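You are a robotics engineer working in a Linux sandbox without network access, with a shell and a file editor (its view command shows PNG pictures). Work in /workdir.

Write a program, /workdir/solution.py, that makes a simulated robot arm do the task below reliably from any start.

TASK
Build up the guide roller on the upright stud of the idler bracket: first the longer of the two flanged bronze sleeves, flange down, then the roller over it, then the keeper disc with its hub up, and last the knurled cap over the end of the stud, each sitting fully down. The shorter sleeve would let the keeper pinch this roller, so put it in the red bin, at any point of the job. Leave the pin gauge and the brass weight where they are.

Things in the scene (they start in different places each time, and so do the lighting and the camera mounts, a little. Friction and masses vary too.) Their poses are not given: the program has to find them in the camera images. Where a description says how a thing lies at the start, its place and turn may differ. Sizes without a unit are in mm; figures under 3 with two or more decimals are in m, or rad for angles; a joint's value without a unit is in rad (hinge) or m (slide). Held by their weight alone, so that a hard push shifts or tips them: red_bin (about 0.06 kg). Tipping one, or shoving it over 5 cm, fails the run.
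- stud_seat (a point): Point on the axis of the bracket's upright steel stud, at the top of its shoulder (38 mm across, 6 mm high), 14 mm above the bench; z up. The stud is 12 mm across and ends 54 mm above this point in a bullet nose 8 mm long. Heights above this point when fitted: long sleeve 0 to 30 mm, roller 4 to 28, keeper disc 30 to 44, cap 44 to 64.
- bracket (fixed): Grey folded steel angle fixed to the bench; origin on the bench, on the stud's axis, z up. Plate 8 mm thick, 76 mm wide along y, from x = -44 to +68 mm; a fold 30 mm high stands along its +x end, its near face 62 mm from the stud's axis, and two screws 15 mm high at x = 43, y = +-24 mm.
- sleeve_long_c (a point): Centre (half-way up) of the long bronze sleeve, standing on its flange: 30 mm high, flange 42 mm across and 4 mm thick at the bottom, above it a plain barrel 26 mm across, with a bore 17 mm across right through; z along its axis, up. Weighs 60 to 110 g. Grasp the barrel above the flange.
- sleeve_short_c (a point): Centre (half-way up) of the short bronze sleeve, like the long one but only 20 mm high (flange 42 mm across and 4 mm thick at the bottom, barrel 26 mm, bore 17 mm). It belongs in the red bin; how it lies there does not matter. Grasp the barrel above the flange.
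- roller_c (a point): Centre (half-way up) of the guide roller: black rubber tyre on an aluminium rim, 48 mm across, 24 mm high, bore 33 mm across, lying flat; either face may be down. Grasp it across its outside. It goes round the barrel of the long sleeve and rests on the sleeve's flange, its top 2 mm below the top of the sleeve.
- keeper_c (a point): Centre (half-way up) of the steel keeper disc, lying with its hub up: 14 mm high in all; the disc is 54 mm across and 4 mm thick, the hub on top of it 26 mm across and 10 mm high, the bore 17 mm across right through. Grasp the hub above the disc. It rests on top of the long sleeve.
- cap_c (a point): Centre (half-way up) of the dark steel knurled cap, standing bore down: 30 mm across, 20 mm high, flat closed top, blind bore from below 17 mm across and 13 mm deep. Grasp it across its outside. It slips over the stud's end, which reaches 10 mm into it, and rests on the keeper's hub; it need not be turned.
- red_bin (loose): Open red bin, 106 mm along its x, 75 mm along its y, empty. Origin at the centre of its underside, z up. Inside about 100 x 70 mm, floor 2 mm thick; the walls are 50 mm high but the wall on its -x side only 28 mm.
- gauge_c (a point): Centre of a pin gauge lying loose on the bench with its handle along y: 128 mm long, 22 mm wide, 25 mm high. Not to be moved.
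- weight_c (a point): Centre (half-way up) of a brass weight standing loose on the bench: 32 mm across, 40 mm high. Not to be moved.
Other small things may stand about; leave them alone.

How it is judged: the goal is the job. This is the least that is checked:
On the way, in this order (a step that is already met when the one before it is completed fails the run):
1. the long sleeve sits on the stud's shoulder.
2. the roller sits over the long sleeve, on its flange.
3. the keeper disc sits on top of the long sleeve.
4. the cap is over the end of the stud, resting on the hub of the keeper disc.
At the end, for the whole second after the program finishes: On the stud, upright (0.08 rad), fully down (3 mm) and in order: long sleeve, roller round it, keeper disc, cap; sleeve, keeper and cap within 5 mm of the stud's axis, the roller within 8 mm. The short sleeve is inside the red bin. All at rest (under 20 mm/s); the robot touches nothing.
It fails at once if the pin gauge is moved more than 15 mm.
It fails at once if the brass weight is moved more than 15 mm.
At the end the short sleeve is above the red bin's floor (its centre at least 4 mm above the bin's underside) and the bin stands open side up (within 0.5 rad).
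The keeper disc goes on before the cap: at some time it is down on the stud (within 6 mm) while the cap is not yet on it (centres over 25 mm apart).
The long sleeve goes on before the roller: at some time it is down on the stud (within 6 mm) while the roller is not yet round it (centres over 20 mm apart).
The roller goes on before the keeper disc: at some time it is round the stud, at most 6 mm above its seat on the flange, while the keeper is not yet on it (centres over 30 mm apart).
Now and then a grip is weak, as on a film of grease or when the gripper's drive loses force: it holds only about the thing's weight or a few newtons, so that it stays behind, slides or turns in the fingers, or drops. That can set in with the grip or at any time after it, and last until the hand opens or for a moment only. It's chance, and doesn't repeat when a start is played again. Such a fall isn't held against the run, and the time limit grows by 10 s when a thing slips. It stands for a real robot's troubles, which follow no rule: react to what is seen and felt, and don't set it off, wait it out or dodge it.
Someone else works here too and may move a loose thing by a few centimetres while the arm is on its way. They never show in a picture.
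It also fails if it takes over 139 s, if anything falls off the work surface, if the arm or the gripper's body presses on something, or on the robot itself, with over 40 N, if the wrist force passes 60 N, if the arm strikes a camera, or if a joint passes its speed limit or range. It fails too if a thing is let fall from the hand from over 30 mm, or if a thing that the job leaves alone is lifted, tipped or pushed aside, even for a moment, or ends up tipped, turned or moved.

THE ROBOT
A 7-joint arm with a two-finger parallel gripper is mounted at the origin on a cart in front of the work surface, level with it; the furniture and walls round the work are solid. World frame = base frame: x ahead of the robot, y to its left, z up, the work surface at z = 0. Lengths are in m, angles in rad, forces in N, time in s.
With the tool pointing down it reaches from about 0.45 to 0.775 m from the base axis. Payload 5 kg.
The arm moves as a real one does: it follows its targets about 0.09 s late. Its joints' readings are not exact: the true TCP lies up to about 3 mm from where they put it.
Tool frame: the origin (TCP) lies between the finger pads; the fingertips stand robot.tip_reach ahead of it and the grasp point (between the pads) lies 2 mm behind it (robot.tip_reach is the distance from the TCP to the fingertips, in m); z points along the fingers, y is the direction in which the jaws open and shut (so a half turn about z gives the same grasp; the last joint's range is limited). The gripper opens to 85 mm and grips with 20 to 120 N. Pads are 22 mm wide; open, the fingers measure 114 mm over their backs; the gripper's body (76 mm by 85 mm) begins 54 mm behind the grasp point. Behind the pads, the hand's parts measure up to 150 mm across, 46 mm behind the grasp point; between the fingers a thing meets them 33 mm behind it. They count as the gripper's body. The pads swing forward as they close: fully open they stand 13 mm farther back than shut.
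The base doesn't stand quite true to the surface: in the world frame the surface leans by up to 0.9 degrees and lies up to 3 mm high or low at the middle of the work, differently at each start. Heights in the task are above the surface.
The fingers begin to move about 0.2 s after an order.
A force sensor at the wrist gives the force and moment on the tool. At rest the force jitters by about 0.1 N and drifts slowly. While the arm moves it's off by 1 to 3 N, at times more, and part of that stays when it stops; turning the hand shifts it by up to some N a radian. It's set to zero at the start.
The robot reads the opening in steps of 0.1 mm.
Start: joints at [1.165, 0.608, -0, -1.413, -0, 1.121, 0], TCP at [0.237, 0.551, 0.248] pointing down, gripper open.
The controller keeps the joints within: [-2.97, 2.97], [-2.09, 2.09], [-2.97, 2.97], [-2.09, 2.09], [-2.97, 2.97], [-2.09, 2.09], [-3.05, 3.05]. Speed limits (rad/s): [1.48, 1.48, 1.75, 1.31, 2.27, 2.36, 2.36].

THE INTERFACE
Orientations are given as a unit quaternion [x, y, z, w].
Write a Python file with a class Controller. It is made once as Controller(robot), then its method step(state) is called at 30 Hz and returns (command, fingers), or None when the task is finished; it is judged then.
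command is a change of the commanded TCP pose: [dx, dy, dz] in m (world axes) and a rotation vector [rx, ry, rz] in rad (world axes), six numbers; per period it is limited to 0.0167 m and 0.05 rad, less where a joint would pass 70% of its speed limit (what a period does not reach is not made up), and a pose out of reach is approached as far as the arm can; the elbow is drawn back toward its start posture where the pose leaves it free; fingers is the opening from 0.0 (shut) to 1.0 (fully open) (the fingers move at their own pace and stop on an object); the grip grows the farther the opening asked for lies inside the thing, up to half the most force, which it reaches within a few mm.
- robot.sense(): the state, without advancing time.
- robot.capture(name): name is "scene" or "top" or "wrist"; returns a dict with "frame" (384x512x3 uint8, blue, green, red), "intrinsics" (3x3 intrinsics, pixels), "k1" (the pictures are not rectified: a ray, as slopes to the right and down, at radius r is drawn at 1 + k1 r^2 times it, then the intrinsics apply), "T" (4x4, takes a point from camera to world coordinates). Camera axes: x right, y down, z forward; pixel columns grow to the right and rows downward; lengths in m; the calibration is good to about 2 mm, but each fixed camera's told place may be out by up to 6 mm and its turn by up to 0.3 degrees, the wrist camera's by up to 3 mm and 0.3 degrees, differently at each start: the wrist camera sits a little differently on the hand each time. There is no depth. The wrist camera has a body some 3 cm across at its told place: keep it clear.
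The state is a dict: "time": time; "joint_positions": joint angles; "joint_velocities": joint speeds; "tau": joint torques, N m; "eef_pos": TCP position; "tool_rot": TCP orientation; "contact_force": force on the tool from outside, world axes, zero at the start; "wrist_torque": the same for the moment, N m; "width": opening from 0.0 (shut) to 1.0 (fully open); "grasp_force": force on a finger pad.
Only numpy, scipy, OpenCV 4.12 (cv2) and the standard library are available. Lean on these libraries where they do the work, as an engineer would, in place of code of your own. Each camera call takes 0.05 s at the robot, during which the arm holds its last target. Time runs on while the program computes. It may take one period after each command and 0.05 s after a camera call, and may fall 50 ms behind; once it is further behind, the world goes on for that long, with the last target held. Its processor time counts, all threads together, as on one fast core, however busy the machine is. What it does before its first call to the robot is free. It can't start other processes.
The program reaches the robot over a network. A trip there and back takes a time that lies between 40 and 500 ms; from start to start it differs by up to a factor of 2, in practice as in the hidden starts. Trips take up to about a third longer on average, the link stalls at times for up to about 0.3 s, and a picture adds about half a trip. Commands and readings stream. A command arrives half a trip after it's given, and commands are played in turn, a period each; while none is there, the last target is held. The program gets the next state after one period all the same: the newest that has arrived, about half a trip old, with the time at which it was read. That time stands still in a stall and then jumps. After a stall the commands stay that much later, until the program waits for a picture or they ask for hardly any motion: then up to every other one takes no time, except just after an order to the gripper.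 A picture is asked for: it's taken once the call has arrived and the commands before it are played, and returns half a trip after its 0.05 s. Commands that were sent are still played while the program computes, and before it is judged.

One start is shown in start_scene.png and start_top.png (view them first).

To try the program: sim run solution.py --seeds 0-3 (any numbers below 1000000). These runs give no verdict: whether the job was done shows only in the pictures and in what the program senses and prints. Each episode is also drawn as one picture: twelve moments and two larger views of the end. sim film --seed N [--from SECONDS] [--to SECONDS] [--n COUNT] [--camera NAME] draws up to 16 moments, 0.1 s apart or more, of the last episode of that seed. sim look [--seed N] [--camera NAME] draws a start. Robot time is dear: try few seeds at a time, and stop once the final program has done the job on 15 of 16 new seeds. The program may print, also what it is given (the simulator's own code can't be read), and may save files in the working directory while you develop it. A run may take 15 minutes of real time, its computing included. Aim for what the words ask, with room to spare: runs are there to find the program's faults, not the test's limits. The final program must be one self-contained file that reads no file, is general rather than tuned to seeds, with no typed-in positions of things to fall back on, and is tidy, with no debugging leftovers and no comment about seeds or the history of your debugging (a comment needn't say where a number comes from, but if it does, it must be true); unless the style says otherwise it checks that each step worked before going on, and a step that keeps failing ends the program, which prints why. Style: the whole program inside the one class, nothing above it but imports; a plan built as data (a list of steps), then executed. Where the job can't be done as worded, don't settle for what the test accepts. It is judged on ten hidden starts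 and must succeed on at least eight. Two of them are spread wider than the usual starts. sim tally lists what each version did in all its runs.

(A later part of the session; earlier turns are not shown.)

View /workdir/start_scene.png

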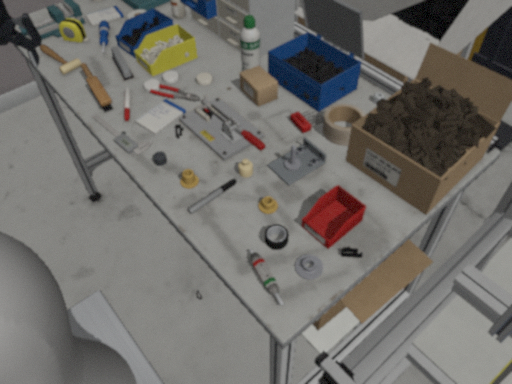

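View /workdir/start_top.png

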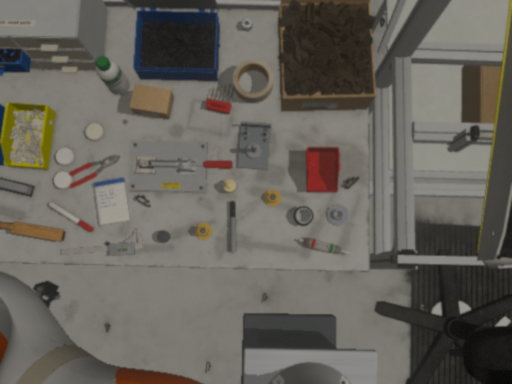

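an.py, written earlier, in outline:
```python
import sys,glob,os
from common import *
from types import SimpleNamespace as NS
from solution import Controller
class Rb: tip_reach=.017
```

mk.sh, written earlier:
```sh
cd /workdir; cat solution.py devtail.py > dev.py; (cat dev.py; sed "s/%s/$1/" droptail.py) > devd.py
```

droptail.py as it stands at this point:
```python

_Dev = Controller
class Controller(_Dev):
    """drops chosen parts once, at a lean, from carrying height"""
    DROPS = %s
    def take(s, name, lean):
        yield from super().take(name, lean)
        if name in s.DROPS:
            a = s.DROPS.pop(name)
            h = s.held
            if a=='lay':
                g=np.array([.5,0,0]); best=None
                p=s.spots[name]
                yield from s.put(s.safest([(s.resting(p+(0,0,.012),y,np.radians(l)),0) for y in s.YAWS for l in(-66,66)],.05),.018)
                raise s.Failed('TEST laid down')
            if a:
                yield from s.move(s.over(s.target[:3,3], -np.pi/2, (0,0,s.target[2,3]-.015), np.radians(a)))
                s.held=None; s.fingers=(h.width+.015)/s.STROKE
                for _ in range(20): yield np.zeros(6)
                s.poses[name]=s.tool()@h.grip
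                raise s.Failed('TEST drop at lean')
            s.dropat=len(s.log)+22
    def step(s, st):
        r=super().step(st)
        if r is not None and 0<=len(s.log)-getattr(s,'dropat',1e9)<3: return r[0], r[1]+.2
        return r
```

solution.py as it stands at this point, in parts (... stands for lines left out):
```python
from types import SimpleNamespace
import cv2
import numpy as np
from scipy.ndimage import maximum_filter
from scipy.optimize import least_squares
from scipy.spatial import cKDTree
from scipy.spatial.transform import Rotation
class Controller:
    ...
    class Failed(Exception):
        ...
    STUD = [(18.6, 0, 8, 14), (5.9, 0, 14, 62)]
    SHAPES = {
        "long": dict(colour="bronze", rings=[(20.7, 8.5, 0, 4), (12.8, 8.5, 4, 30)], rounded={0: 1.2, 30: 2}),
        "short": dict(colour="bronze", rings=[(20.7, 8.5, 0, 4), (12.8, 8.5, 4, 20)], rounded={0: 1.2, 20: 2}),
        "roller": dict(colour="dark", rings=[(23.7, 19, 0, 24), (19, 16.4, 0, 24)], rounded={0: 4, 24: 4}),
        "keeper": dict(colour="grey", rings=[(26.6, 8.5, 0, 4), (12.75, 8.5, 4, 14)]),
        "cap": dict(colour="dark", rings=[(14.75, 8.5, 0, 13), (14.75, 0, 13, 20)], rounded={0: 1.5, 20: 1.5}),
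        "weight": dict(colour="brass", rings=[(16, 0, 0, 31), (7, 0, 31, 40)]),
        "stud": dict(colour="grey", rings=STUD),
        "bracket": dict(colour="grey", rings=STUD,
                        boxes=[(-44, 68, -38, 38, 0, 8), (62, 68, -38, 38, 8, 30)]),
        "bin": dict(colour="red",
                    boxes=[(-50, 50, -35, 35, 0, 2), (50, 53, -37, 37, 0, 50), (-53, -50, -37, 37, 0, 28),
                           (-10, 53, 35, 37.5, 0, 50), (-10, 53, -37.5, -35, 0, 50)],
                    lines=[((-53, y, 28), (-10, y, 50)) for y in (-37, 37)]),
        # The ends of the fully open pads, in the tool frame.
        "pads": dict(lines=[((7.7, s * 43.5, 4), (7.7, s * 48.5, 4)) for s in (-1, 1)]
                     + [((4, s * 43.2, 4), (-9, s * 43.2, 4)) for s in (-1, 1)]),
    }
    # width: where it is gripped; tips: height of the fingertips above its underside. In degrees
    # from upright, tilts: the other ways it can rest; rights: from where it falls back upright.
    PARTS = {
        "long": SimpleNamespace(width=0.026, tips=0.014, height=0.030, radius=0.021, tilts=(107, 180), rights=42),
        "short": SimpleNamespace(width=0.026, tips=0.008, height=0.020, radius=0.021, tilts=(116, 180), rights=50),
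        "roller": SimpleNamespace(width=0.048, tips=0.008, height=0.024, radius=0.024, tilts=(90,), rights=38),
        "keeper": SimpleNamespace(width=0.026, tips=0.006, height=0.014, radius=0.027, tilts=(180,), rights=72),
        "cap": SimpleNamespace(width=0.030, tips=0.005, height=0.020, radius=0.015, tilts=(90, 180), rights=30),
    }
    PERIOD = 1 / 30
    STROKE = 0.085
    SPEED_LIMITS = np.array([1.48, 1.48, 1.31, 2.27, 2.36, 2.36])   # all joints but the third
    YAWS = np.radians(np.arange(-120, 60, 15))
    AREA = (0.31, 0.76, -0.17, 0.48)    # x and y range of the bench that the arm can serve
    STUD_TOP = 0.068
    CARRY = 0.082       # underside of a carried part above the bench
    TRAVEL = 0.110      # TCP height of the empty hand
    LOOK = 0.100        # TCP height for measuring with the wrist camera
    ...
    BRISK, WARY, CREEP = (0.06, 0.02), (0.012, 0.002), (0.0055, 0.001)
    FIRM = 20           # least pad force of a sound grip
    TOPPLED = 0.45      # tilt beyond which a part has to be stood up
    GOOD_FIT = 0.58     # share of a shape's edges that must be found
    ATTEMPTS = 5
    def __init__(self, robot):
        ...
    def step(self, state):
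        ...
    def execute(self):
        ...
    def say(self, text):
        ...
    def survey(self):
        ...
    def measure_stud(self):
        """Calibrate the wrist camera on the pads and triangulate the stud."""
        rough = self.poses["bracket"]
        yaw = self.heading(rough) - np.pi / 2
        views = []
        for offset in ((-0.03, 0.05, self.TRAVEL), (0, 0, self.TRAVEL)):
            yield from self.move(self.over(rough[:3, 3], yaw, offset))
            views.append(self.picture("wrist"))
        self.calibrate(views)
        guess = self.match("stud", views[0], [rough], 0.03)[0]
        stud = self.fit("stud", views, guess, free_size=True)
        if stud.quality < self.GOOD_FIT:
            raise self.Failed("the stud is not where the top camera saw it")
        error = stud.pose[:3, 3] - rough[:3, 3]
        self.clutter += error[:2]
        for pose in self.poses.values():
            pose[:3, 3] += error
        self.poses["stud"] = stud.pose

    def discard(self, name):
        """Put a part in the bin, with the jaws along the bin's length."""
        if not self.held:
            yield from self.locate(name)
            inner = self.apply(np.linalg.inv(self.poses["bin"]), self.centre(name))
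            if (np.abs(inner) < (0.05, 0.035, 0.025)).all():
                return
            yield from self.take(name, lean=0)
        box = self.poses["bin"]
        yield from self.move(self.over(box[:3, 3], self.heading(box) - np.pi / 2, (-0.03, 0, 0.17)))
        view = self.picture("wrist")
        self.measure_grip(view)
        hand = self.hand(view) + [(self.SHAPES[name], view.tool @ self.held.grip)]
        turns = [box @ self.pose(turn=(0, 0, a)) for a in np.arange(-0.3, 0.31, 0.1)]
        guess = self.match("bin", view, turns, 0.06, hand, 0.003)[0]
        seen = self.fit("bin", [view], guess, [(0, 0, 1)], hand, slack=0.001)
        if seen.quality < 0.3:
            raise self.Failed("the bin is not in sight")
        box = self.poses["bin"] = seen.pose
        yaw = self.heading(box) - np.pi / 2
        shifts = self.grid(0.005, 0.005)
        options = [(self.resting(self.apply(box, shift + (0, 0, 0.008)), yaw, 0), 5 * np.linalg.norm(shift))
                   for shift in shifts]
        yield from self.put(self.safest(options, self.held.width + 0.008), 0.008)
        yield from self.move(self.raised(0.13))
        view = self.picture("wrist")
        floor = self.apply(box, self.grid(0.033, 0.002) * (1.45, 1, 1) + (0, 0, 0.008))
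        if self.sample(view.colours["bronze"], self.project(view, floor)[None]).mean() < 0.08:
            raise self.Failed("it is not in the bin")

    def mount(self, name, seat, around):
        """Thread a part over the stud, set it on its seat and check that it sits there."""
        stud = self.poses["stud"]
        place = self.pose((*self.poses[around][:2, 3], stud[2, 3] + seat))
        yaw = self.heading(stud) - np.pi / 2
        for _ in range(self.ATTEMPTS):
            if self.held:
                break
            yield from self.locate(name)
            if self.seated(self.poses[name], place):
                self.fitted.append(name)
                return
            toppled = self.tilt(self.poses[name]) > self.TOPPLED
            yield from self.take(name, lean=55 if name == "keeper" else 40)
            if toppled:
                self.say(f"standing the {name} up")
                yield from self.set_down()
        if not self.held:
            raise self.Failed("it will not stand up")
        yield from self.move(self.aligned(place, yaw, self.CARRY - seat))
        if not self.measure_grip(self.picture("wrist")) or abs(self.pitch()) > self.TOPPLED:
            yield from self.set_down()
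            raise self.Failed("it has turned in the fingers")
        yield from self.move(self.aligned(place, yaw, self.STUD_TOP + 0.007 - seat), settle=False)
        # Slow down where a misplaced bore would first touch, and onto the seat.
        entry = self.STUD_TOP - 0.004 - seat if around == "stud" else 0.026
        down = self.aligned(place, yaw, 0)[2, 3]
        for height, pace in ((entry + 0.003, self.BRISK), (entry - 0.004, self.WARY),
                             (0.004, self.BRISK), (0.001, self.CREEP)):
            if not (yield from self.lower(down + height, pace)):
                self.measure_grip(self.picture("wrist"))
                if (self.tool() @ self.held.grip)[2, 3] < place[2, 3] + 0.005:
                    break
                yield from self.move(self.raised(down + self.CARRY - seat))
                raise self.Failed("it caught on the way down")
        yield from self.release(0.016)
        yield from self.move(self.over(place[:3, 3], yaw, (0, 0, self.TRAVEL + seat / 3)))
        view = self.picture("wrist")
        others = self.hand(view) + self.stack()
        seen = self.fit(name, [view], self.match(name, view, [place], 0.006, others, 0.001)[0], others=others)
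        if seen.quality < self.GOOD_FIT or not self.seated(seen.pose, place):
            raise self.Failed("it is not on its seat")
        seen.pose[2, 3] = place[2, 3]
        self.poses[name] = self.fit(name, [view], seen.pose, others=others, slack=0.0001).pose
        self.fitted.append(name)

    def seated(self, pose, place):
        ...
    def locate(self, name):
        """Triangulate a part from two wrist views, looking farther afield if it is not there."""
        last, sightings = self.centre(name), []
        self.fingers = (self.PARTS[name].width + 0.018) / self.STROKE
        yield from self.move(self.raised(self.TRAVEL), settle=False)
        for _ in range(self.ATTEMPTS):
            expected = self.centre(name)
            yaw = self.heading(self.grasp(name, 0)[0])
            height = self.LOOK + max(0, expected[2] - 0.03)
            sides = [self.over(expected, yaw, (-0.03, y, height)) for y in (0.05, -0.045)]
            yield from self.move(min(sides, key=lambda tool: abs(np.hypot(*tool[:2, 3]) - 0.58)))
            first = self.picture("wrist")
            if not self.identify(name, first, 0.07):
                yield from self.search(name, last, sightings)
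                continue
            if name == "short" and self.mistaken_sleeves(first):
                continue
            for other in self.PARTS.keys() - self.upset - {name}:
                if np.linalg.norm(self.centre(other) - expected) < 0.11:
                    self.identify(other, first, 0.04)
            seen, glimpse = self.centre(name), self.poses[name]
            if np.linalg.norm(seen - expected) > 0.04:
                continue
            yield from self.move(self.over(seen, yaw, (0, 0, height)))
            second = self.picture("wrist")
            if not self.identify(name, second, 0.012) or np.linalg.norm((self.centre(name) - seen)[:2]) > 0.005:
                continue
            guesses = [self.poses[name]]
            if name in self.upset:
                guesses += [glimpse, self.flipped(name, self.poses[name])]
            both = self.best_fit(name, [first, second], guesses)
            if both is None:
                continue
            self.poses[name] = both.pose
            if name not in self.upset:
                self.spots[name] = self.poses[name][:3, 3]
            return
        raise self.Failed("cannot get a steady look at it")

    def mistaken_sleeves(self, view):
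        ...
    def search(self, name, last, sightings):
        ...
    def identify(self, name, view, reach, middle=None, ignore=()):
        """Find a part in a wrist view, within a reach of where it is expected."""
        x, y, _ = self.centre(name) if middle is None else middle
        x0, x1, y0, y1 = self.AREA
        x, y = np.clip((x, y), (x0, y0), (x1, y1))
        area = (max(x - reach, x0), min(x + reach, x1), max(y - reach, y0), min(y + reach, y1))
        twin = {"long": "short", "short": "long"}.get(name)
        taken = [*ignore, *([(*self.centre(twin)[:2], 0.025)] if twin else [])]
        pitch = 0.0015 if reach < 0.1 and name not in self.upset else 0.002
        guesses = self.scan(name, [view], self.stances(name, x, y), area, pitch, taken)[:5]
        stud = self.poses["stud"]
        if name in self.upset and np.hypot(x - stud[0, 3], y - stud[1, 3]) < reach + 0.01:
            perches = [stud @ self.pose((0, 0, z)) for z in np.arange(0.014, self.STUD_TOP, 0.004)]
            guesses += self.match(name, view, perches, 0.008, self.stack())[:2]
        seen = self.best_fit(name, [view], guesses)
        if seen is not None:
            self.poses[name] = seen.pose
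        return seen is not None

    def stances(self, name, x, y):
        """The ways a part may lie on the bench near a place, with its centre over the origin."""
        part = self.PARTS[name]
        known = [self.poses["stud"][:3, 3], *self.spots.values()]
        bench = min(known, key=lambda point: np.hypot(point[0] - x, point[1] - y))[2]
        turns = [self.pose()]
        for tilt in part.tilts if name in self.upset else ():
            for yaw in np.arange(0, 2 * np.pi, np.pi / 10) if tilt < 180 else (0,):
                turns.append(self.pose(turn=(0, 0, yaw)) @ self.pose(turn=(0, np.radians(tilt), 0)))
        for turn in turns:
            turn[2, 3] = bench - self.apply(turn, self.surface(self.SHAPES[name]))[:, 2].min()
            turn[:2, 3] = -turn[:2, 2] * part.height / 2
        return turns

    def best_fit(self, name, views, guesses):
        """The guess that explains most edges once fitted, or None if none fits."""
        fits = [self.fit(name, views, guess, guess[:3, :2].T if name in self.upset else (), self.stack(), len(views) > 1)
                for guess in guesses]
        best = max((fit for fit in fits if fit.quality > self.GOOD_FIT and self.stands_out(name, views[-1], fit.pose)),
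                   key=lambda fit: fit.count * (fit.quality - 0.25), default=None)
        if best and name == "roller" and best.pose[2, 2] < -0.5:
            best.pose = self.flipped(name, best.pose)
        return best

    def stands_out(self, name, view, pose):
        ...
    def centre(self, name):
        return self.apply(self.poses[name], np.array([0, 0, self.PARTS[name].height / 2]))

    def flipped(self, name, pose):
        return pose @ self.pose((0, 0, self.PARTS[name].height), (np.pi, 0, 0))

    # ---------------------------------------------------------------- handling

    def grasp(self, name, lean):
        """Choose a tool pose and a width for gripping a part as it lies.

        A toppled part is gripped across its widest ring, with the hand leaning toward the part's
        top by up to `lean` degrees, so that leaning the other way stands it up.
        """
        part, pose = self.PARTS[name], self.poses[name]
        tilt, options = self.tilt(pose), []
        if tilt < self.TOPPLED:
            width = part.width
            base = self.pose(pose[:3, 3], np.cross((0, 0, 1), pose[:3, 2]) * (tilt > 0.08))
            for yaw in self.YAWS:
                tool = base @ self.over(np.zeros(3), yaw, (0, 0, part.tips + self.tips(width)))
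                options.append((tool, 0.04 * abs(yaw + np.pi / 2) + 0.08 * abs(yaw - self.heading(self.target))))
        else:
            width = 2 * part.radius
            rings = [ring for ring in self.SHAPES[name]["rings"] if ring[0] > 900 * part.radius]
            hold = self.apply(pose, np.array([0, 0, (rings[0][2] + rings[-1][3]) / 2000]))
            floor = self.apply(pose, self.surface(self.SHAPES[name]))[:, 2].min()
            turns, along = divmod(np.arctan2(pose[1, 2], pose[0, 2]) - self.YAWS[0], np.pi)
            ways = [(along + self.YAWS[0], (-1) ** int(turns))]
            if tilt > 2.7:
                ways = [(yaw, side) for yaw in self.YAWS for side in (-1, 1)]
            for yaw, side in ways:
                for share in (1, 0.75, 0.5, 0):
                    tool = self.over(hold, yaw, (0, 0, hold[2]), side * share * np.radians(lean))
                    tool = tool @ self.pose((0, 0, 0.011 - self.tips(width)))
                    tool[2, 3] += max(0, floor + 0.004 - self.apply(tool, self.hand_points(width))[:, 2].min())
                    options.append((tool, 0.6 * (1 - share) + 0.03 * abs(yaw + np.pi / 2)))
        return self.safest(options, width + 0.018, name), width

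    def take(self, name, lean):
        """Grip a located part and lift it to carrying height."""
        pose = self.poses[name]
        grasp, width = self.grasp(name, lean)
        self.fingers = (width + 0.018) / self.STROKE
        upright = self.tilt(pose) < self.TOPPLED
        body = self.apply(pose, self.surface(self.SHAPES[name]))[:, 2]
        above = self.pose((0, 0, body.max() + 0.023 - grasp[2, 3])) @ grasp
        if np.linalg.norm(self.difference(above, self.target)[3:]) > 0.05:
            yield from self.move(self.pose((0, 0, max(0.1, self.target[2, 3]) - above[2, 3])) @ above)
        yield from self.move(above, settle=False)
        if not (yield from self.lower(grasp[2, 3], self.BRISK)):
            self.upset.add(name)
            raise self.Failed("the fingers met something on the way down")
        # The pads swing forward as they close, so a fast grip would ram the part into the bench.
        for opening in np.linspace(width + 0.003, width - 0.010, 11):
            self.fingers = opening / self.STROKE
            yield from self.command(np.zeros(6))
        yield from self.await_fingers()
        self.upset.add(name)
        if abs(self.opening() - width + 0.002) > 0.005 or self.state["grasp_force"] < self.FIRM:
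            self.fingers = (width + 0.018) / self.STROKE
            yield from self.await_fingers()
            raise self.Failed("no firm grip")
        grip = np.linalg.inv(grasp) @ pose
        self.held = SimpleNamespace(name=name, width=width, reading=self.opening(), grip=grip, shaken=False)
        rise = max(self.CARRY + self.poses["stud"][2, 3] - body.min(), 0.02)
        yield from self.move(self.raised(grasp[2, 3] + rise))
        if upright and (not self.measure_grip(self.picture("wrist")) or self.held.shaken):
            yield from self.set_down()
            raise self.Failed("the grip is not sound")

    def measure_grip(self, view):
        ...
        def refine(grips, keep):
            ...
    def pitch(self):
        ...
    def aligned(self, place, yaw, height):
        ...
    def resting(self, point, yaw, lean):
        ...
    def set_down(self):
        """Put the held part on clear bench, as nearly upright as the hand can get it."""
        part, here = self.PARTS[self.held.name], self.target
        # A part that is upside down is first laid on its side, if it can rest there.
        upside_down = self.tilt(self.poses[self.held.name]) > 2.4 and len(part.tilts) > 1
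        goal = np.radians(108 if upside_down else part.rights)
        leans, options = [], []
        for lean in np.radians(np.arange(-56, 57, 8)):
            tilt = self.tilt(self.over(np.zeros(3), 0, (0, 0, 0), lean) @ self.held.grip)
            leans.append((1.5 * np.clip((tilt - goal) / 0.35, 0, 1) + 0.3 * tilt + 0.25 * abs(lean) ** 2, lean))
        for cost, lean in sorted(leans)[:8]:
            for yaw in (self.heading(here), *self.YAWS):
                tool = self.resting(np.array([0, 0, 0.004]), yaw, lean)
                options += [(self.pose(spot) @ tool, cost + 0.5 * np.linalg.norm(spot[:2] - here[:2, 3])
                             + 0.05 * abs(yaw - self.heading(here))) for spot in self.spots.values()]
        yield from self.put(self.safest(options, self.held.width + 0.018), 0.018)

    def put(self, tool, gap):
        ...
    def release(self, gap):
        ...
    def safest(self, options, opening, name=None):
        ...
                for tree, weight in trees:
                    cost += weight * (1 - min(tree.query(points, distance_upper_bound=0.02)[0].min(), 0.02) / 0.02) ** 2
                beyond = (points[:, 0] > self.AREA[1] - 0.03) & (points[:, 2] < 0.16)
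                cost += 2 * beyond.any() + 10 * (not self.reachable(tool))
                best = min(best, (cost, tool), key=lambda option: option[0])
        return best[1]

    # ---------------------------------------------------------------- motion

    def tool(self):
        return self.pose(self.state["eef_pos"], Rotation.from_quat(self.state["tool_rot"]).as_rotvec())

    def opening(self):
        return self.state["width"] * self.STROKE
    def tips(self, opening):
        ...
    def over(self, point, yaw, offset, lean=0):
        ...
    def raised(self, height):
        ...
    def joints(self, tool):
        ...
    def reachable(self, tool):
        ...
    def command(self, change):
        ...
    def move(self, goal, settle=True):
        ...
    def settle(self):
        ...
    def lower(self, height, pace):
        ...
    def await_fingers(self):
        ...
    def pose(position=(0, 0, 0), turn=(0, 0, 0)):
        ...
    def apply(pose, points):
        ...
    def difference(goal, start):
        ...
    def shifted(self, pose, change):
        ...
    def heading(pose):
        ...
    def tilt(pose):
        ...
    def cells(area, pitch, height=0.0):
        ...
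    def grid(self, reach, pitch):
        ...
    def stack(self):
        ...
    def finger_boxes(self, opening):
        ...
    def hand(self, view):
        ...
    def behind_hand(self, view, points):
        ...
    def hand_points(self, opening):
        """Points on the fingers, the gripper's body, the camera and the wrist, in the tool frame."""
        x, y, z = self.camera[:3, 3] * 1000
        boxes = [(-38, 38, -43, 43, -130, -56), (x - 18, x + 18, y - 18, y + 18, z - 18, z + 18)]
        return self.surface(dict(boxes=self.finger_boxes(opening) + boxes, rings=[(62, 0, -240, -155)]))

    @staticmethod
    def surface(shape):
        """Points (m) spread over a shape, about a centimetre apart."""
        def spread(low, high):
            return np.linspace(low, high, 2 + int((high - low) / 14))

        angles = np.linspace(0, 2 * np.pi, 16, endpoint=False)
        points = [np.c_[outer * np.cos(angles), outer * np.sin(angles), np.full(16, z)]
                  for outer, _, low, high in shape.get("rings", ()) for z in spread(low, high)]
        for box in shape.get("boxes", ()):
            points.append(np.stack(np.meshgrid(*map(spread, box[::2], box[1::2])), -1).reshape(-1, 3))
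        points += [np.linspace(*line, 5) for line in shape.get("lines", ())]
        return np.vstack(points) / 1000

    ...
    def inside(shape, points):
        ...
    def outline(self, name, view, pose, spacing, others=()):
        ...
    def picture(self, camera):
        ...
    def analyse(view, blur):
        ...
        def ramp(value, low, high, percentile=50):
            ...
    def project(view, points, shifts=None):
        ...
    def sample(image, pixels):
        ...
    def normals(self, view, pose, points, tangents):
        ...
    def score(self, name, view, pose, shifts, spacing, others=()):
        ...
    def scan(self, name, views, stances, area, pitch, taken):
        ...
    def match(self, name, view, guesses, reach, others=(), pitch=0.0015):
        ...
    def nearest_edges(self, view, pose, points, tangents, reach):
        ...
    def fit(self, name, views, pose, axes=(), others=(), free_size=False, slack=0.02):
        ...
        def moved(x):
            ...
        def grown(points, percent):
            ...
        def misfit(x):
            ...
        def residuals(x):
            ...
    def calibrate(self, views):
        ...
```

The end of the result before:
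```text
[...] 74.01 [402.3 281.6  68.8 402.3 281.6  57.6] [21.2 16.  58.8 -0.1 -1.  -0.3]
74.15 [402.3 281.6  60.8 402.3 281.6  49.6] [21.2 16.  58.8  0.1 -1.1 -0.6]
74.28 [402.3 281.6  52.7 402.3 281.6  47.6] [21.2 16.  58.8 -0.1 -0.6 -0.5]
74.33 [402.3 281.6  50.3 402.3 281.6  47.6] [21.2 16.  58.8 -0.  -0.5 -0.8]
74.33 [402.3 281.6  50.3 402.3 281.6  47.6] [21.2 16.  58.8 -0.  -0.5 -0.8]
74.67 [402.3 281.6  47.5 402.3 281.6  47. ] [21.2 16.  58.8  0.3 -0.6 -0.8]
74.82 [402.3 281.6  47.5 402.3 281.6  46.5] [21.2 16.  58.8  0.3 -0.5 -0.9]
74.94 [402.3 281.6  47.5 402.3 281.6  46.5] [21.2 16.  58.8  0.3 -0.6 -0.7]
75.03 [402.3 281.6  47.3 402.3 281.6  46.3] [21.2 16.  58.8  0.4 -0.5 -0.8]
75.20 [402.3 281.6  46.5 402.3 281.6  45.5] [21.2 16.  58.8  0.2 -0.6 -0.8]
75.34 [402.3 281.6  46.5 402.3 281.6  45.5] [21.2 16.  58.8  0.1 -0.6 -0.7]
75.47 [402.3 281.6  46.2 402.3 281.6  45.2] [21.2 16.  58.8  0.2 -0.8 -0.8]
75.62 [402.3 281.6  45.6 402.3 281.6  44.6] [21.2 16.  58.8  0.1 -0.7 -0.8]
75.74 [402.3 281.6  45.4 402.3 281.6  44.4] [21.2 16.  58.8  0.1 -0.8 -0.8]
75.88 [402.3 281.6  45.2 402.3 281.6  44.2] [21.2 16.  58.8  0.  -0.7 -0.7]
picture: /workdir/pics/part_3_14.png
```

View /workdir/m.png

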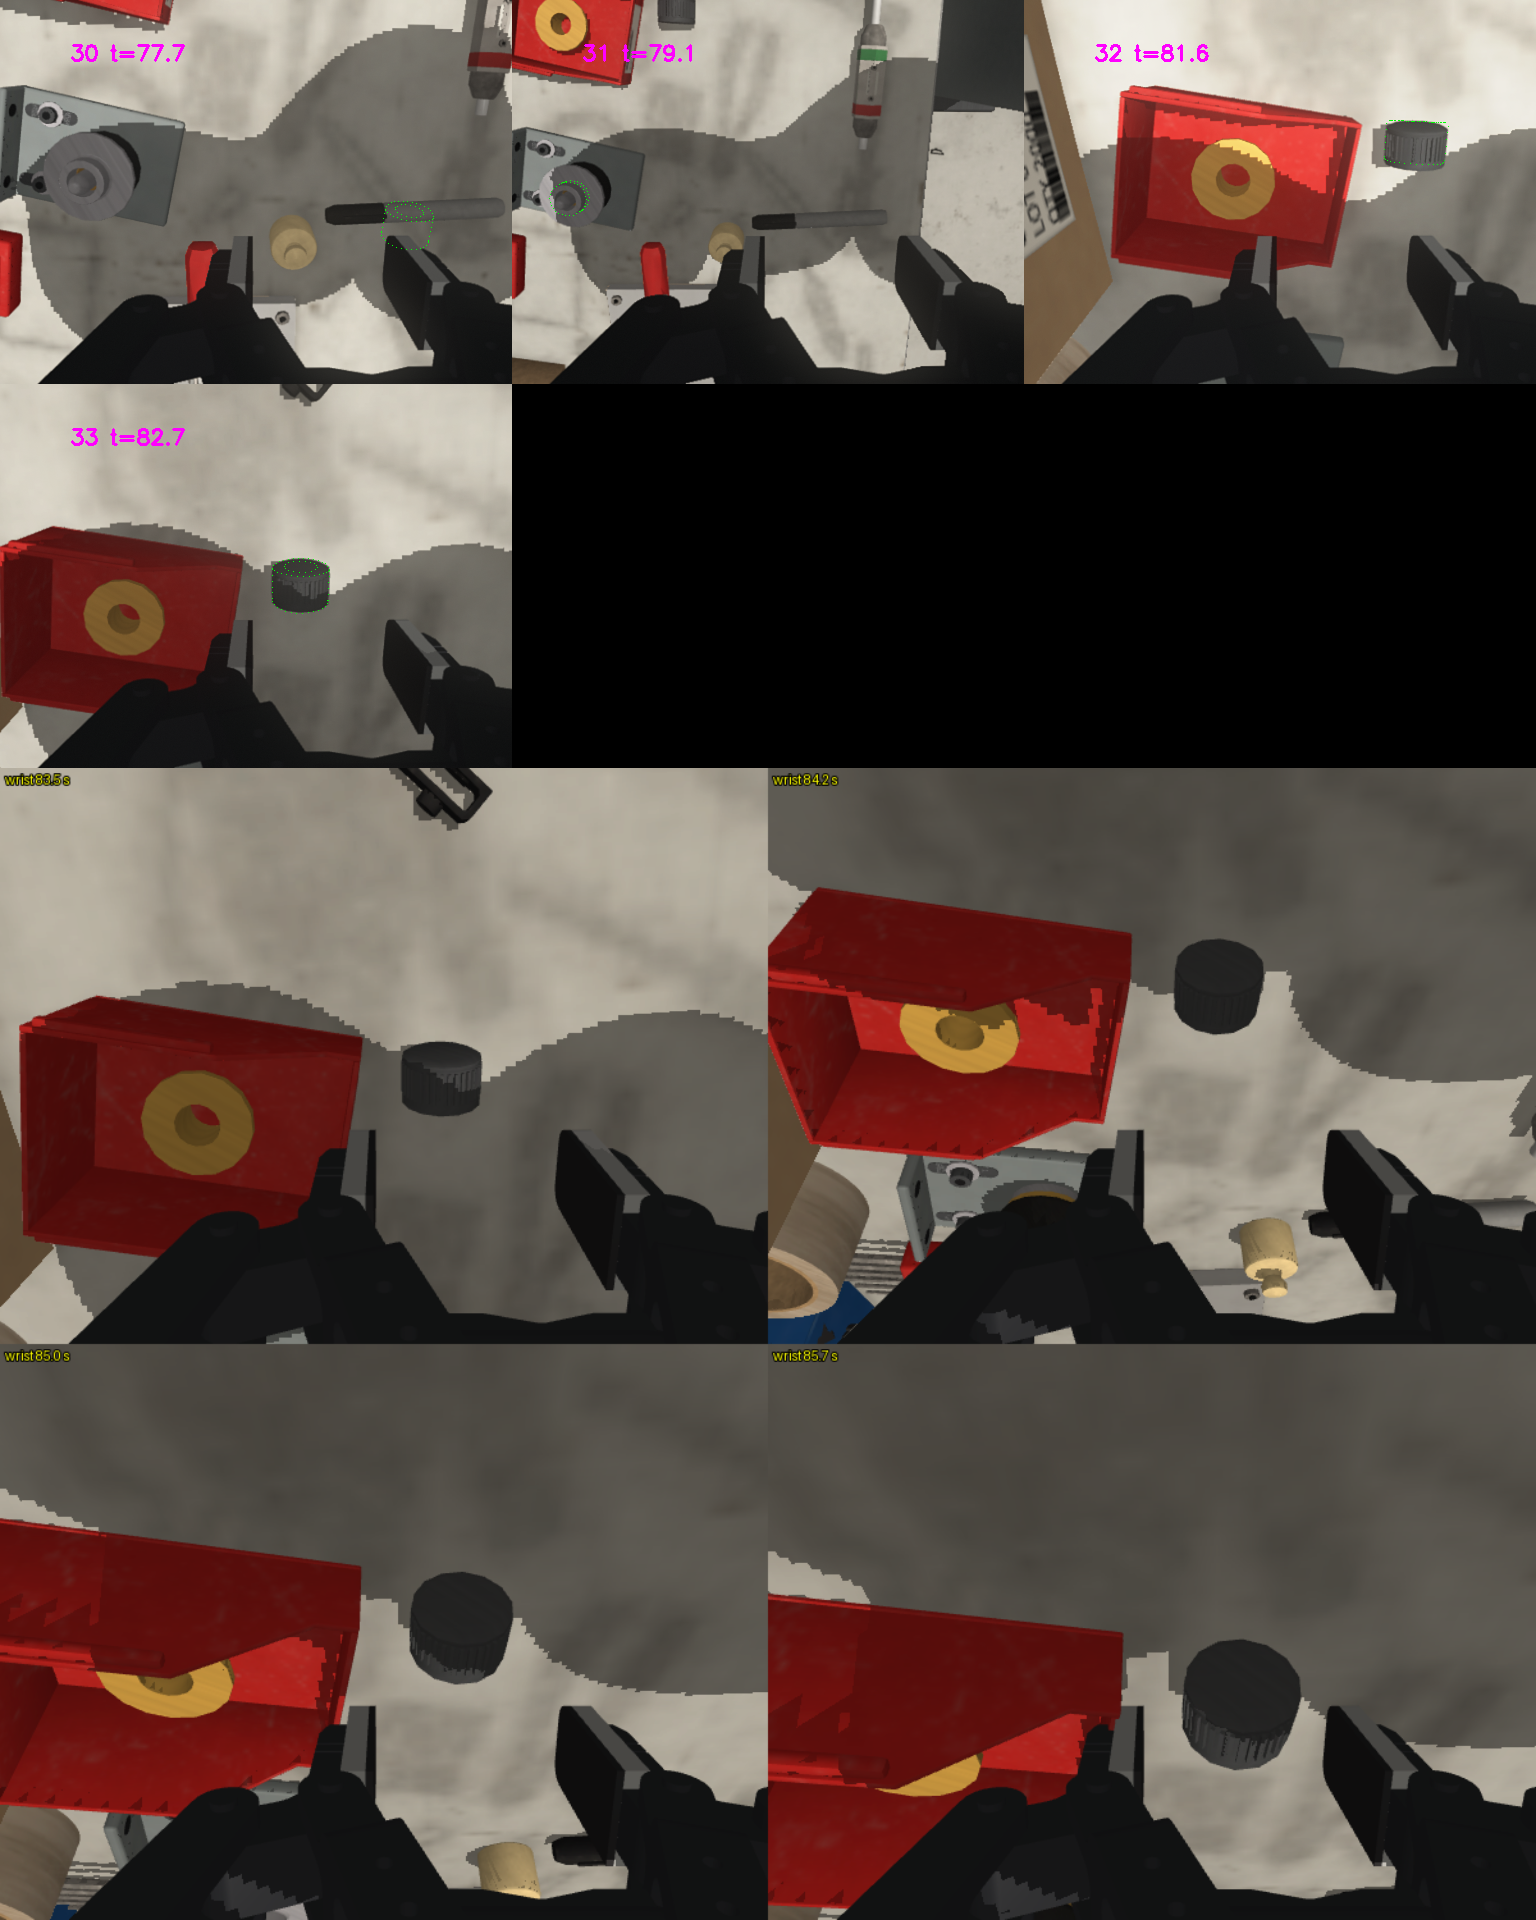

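```bash
cd /workdir; cat > t11.py <<'E'
from an import *
R=[]
for f in sorted(glob.glob('d/run_*'),key=os.path.getmtime)[-9:]:
    d=load(f[6:-4]);L=d['log'];s=''
    for n,ids,p,q,t,h in {tuple(x[1]):x for x in d['fits'] if len(x[1])==2 and x[2][2,2]==1 and x[0] in C.PARTS}.values():
        if not [x for x in d['fits'] if x[0]==n and x[5] and x[1][0]==ids[1]+1]: continue
        vs=[C.analyse(d['views'][i],1.5) for i in ids+[ids[1]+1]]
        v=vs[2];w=(L[:,0]>t)&(L[:,0]<v.time);up=v.tool[2,3]-L[w,6].min()
        h=C.fit(n,[v],C.pose((0,0,up))@p,[v.tool[:3,1]],C.hand(v)).pose[2,3]-up
        e=np.array([C.fit(n,vs[:2],p,free_size=True).pose[2,3],C.fit(n,vs[:2],p).pose[2,3],C.fit(n,vs[:1],p).pose[2,3],C.fit(n,vs[1:2],p).pose[2,3]])-h
        R.append((n,e*1e3));s+=' %s %s'%(n[0],(e*1e3).round(1))
    print(f[6:14],s)
for n in C.PARTS:
    e=np.array([x for m,x in R if m==n]);print(n,e.mean(0).round(2),e.std(0).round(2))
E
python3 t11.py
```

```text
0360ef50  s [1.1 0.9 0.8 0.3] l [1.  1.  0.6 0.9] r [1.9 1.5 1.3 0.9] k [ 0.5 -0.2 -1.4 -0.1] c [0.7 1.  1.5 1.6]
03867018  s [-0.1  0.2  0.3  0.5] l [-0.4 -0.2 -0.1  0. ] r [1.  0.9 0.9 0.8] k [-0.2  0.4  0.6  0.7] c [0.  0.5 1.  1.1]
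035f53a0  s [-2.3 -1.6 -1.1  0.1] l [ 0.4  0.1 -0.3 -0.4] r [-1.  -0.5 -0.3  0.5] k [ 1.2  0.4 -0.3 -0.8]
03670e24  s [-0.2 -0.2  0.   0. ] l [0.5 0.6 1.  1.1] r [1.3 1.4 1.6 1.1] k [ 1.4  0.1 -1.4 -0.9] c [0.9 0.8 0.4 0.7]
035f53a0  s [-1.  -0.9 -1.3  0.1] l [-0.  -0.2 -0.3 -0.3] r [ 0.   0.  -0.4  0.6] k [ 0.8  0.2 -0.3 -0.7] c [-0.9 -0.3  0.9  1. ]
03608e10  s [-0.2  0.1  0.6  0.3] l [0.3 0.3 0.8 0.4] k [ 0.5  0.2  0.  -0.5] c [-0.4  0.1  1.1  0.7]
035f53a0  s [-1.  -0.9 -1.3 -0.1] l [-0.  -0.1 -0.2 -0.4] r [ 0.1  0.1 -0.4  0.5] k [ 0.6  0.  -0.4 -0.9] c [-0.7 -0.2  0.9  1. ]
037f9d64  s [-0.2 -0.   0.5  0.4] l [-0.2 -0.2  0.6  0.2] r [0.6 0.9 1.4 1.2] k [-0.4 -0.3  0.5 -1.4] c [0.  0.4 1.2 1.3]
03795532  s [0.7 0.7 0.9 0.9] l [-0.1 -0.1  0.1 -0.2] r [0.4 0.8 1.2 1. ] k [4.  2.8 1.2 2.4] c [-0.7 -0.   0.8  1.2]
long [0.16 0.14 0.25 0.14] [0.42 0.4  0.48 0.54]
short [-0.37 -0.21 -0.06  0.27] [0.95 0.77 0.86 0.29]
roller [0.55 0.64 0.66 0.82] [0.84 0.66 0.84 0.27]
keeper [ 0.94  0.4  -0.16 -0.24] [1.21 0.87 0.84 1.08]
cap [-0.13  0.3   0.99  1.07] [0.61 0.43 0.29 0.28]
```

```bash
cd /workdir; python3 - <<'E'
s=open('solution.py').read()
def rep(a,b,n=1):
    global s
    assert s.count(a)==n,(s.count(a),a); s=s.replace(a,b)
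rep('self.fit("stud", views, guess, free_size=True)','self.fit("stud", views, guess)')
rep('''self.stack(), len(views) > 1)
                for guess in guesses]''','''self.stack())
                for guess in guesses]''')
rep('''            self.poses[name] = both.pose
            if name not in self.upset:
                self.spots[name] = self.poses[name][:3, 3]
''','''            x, y, z = both.pose[:3, 3]
            if name not in self.upset:
                self.spots[name] = np.array([x, y, z])
            flat = self.tilt(both.pose) < 0.06 and abs(z - self.bench(x, y)) < 0.003
            self.poses[name] = self.pose((x, y, self.bench(x, y))) if flat else both.pose
''')
rep('''        known = [self.poses["stud"][:3, 3], *self.spots.values()]
        bench = min(known, key=lambda point: np.hypot(point[0] - x, point[1] - y))[2]
        turns = [self.pose()]
''','''        bench, turns = self.bench(x, y), [self.pose()]
''')
rep('''    def best_fit(self''','''    def bench(self, x, y):
        """The bench's height at a place: a plane through the heights measured, drawn toward level."""
        known = np.array([self.poses["stud"][:3, 3], *self.spots.values()])
        rows = np.r_[np.c_[known[:, :2] - (x, y), np.ones(len(known))], 0.05 * np.eye(3)[:2]]
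        return np.linalg.lstsq(rows, np.r_[known[:, 2], 0, 0], rcond=None)[0][2]

    def best_fit(self''')
a=s.index('    def grasp(self');b=s.index('        upright = self.tilt(pose) < self.TOPPLED')
s=s[:a]+'''    def grasp(self, name, lean):
        """Choose a tool pose, a width and an opening for gripping a part as it lies.

        A toppled part is gripped across its widest ring, with the hand leaning toward the part's
        top by up to `lean` degrees, so that leaning the other way stands it up. Where that leaves
        no room for the fingers, it is gripped end to end, to be moved to clear bench.
        """
        part, pose = self.PARTS[name], self.poses[name]
        tilt, options = self.tilt(pose), []

        def offer(tool, width, cost):
            turn = 0.04 * abs(self.heading(tool) + np.pi / 2) + 0.08 * abs(self.heading(tool) - self.heading(self.target))
            for gap, squeeze in ((0.018, 0), (0.009, 0.3)):
                options.append(SimpleNamespace(tool=tool, width=width, opening=width + gap, cost=cost + turn + squeeze))

        def offer_toppled(point, yaw, angle, width, cost):
            tool = self.over(point, yaw, (0, 0, point[2]), angle) @ self.pose((0, 0, 0.011 - self.tips(width)))
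            floor = self.apply(pose, self.surface(self.SHAPES[name]))[:, 2].min()
            tool[2, 3] += max(0, floor + 0.004 - self.apply(tool, self.hand_points(width))[:, 2].min())
            offer(tool, width, cost)

        if tilt < self.TOPPLED:
            base = self.pose(pose[:3, 3], np.cross((0, 0, 1), pose[:3, 2]))
            for yaw in self.YAWS:
                offer(base @ self.over(np.zeros(3), yaw, (0, 0, part.tips + self.tips(part.width))), part.width, 0)
            return self.safest(name, options)
        rings = [ring for ring in self.SHAPES[name]["rings"] if ring[0] > 900 * part.radius]
        hold = self.apply(pose, np.array([0, 0, (rings[0][2] + rings[-1][3]) / 2000]))
        if tilt > 2.7:
            ways = [(yaw, side) for yaw in self.YAWS for side in (-1, 1)]
        else:
            turns, along = divmod(np.arctan2(pose[1, 2], pose[0, 2]) - self.YAWS[0], np.pi)
            ways = [(along + self.YAWS[0], (-1) ** int(turns))]
            length = np.ptp(self.apply(pose, self.surface(self.SHAPES[name]))[:, :2] @ pose[:2, 2]) / np.sin(tilt)
            offer_toppled(self.centre(name), (along + np.pi / 2) % np.pi + self.YAWS[0], 0, length, 1.8)
        for yaw, side in ways:
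            for share in (1, 0.75, 0.5, 0):
                offer_toppled(hold, yaw, side * share * np.radians(lean), 2 * part.radius, 0.7 * (1 - share))
        return self.safest(name, options)

    def take(self, name, lean):
        """Grip a located part and lift it to carrying height."""
        pose, choice = self.poses[name], self.grasp(name, lean)
        grasp, width = choice.tool, choice.width
        self.fingers = choice.opening / self.STROKE
'''+s[b:]
rep("self.heading(self.grasp(name, 0)[0])","self.heading(self.grasp(name, 0).tool)")
rep("self.lower(grasp[2, 3], self.BRISK)","self.lower(grasp[2, 3], self.BRISK if choice.room > 0.005 else self.CREEP)")
rep('''            self.fingers = (width + 0.018) / self.STROKE
            yield from self.await_fingers()''','''            self.fingers = choice.opening / self.STROKE
            yield from self.await_fingers()''')
rep("if abs(self.opening() - width + 0.002) > 0.005 or","if not width - 0.008 < self.opening() < width + 0.003 or")
rep("np.linspace(width + 0.003, width - 0.010, 11)","np.linspace(width + 0.003, width - 0.012, 12)")
a=s.index('        shifts = self.grid(0.005, 0.005)');b=s.index('        yield from self.move(self.raised(0.13))')
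s=s[:a]+'''        yield from self.put([SimpleNamespace(tool=self.resting(self.apply(box, shift + (0, 0, 0.008)), yaw, 0),
                                             opening=self.held.width + 0.008, cost=5 * np.linalg.norm(shift))
                             for shift in self.grid(0.005, 0.005)])
'''+s[b:]
a=s.index('                options += [(self.pose(spot) @ tool');b=s.index('    # ---------------------------------------------------------------- motion')
s=s[:a]+'''                for spot in self.spots.values():
                    way = 0.5 * np.linalg.norm(spot[:2] - here[:2, 3]) + 0.05 * abs(yaw - self.heading(here))
                    options.append(SimpleNamespace(tool=self.pose(spot) @ tool, opening=self.held.width + 0.016,
                                                   cost=cost + way))
        yield from self.put(options)

    def put(self, options):
        """Carry the held part to above the safest of some tool poses, lower it there and let go."""
        choice = self.safest(self.held.name, options)
        height = choice.tool[2, 3]
        yield from self.move(self.pose((0, 0, self.CARRY - 0.004)) @ choice.tool)
        if (yield from self.lower(height + 0.002, self.BRISK)):
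            yield from self.lower(height, self.WARY)
        if self.tool()[2, 3] > height + 0.018:
            yield from self.move(self.raised(height + self.CARRY))
            raise self.Failed("something is in the way")
        yield from self.release(choice.opening)

    def release(self, opening):
        self.fingers, self.held = opening / self.STROKE, None
        yield from self.await_fingers()
        yield from self.move(self.raised(self.TRAVEL), settle=False)

    def safest(self, name, options):
        """The option with least cost, counting reach and the room round the hand and a held part."""
        load = [self.apply(self.held.grip, self.surface(self.SHAPES[name]))] if self.held else []
        hands = {opening: np.vstack([self.hand_points(opening), *load]) for opening in {o.opening for o in options}}
        things = [self.apply(pose, self.surface(self.SHAPES[other], 6))
                  for other, pose in self.poses.items() if other != name]
        columns = [np.c_[self.clutter, np.full(len(self.clutter), z)] for z in (0.005, 0.02, 0.04, 0.06)]
        # The clutter's height is unknown: it is surely low and only perhaps tall.
        trees = cKDTree(np.vstack(things)), cKDTree(np.vstack(columns[:2])), cKDTree(np.vstack(columns[2:]))
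        best = None
        for option in sorted(options, key=lambda option: option.cost):
            if best and option.cost > best.cost:
                break
            points = self.apply(option.tool, hands[option.opening])
            room = np.minimum([tree.query(points, distance_upper_bound=0.02)[0].min() for tree in trees], 0.02)
            beyond = (points[:, 0] > self.AREA[1] - 0.03) & (points[:, 2] < 0.16)
            option.room = room[0]
            option.cost += (1 - room / 0.02) ** 2 @ (5, 4, 0.5) + 2 * beyond.any() + 10 * (not self.reachable(option.tool))
            if best is None or option.cost < best.cost:
                best = option
        return best

'''+s[b:]
rep("self.release(0.016)","self.release(self.held.width + 0.016)")
rep('''    def surface(shape):
        """Points (m) spread over a shape, about a centimetre apart."""''','''    def surface(shape, spacing=12):
        """Points (m) spread through a shape, about `spacing` mm apart."""''')
rep("(high - low) / 14","(high - low) / spacing")
rep("np.linspace(*line, 5)","np.linspace(*line, 9)")
rep('''                           (-10, 53, 35, 37.5, 0, 50), (-10, 53, -37.5, -35, 0, 50)],
                    lines=[((-53, y, 28), (-10, y, 50)) for y in (-37, 37)]),''','''                           (-10, 53, 35, 37.5, 0, 50), (-10, 53, -37.5, -35, 0, 50)],
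                    lines=[((-53, y, 28), (-10, y, 50)) for y in (-37, 37)]),''')
open('solution.py','w').write(s)
s=open('droptail.py').read()
a=s.index("            if a=='lay'");b=s.index("            if a:")
s=s[:a]+s[b:]
open('droptail.py','w').write(s)
E
sh mk.sh "dict(cap=75)"; sim run devd.py --seeds 14
```

```text
seed 14: ran (82.55 s, 2.73 s of it while the program computed)
  peaks (forces smoothed over 0.04 s; joint_speed as a share of its limit): {'wrist_N': 24.26, 'joint_speed': 0.64}
  printed:
       0.0 s  survey: done
    tag 037f9d64_18966
       4.6 s  measure_stud: done
      16.9 s  discard short: done
      29.4 s  mount long: done
      41.2 s  mount roller: done
      55.7 s  mount keeper: done
      64.6 s  mount cap: TEST drop at lean
      67.1 s  searching for the cap
      80.8 s  mount cap: done
seed 14 drawn, picture: /workdir/pics/film_37_14.png
1 run
```

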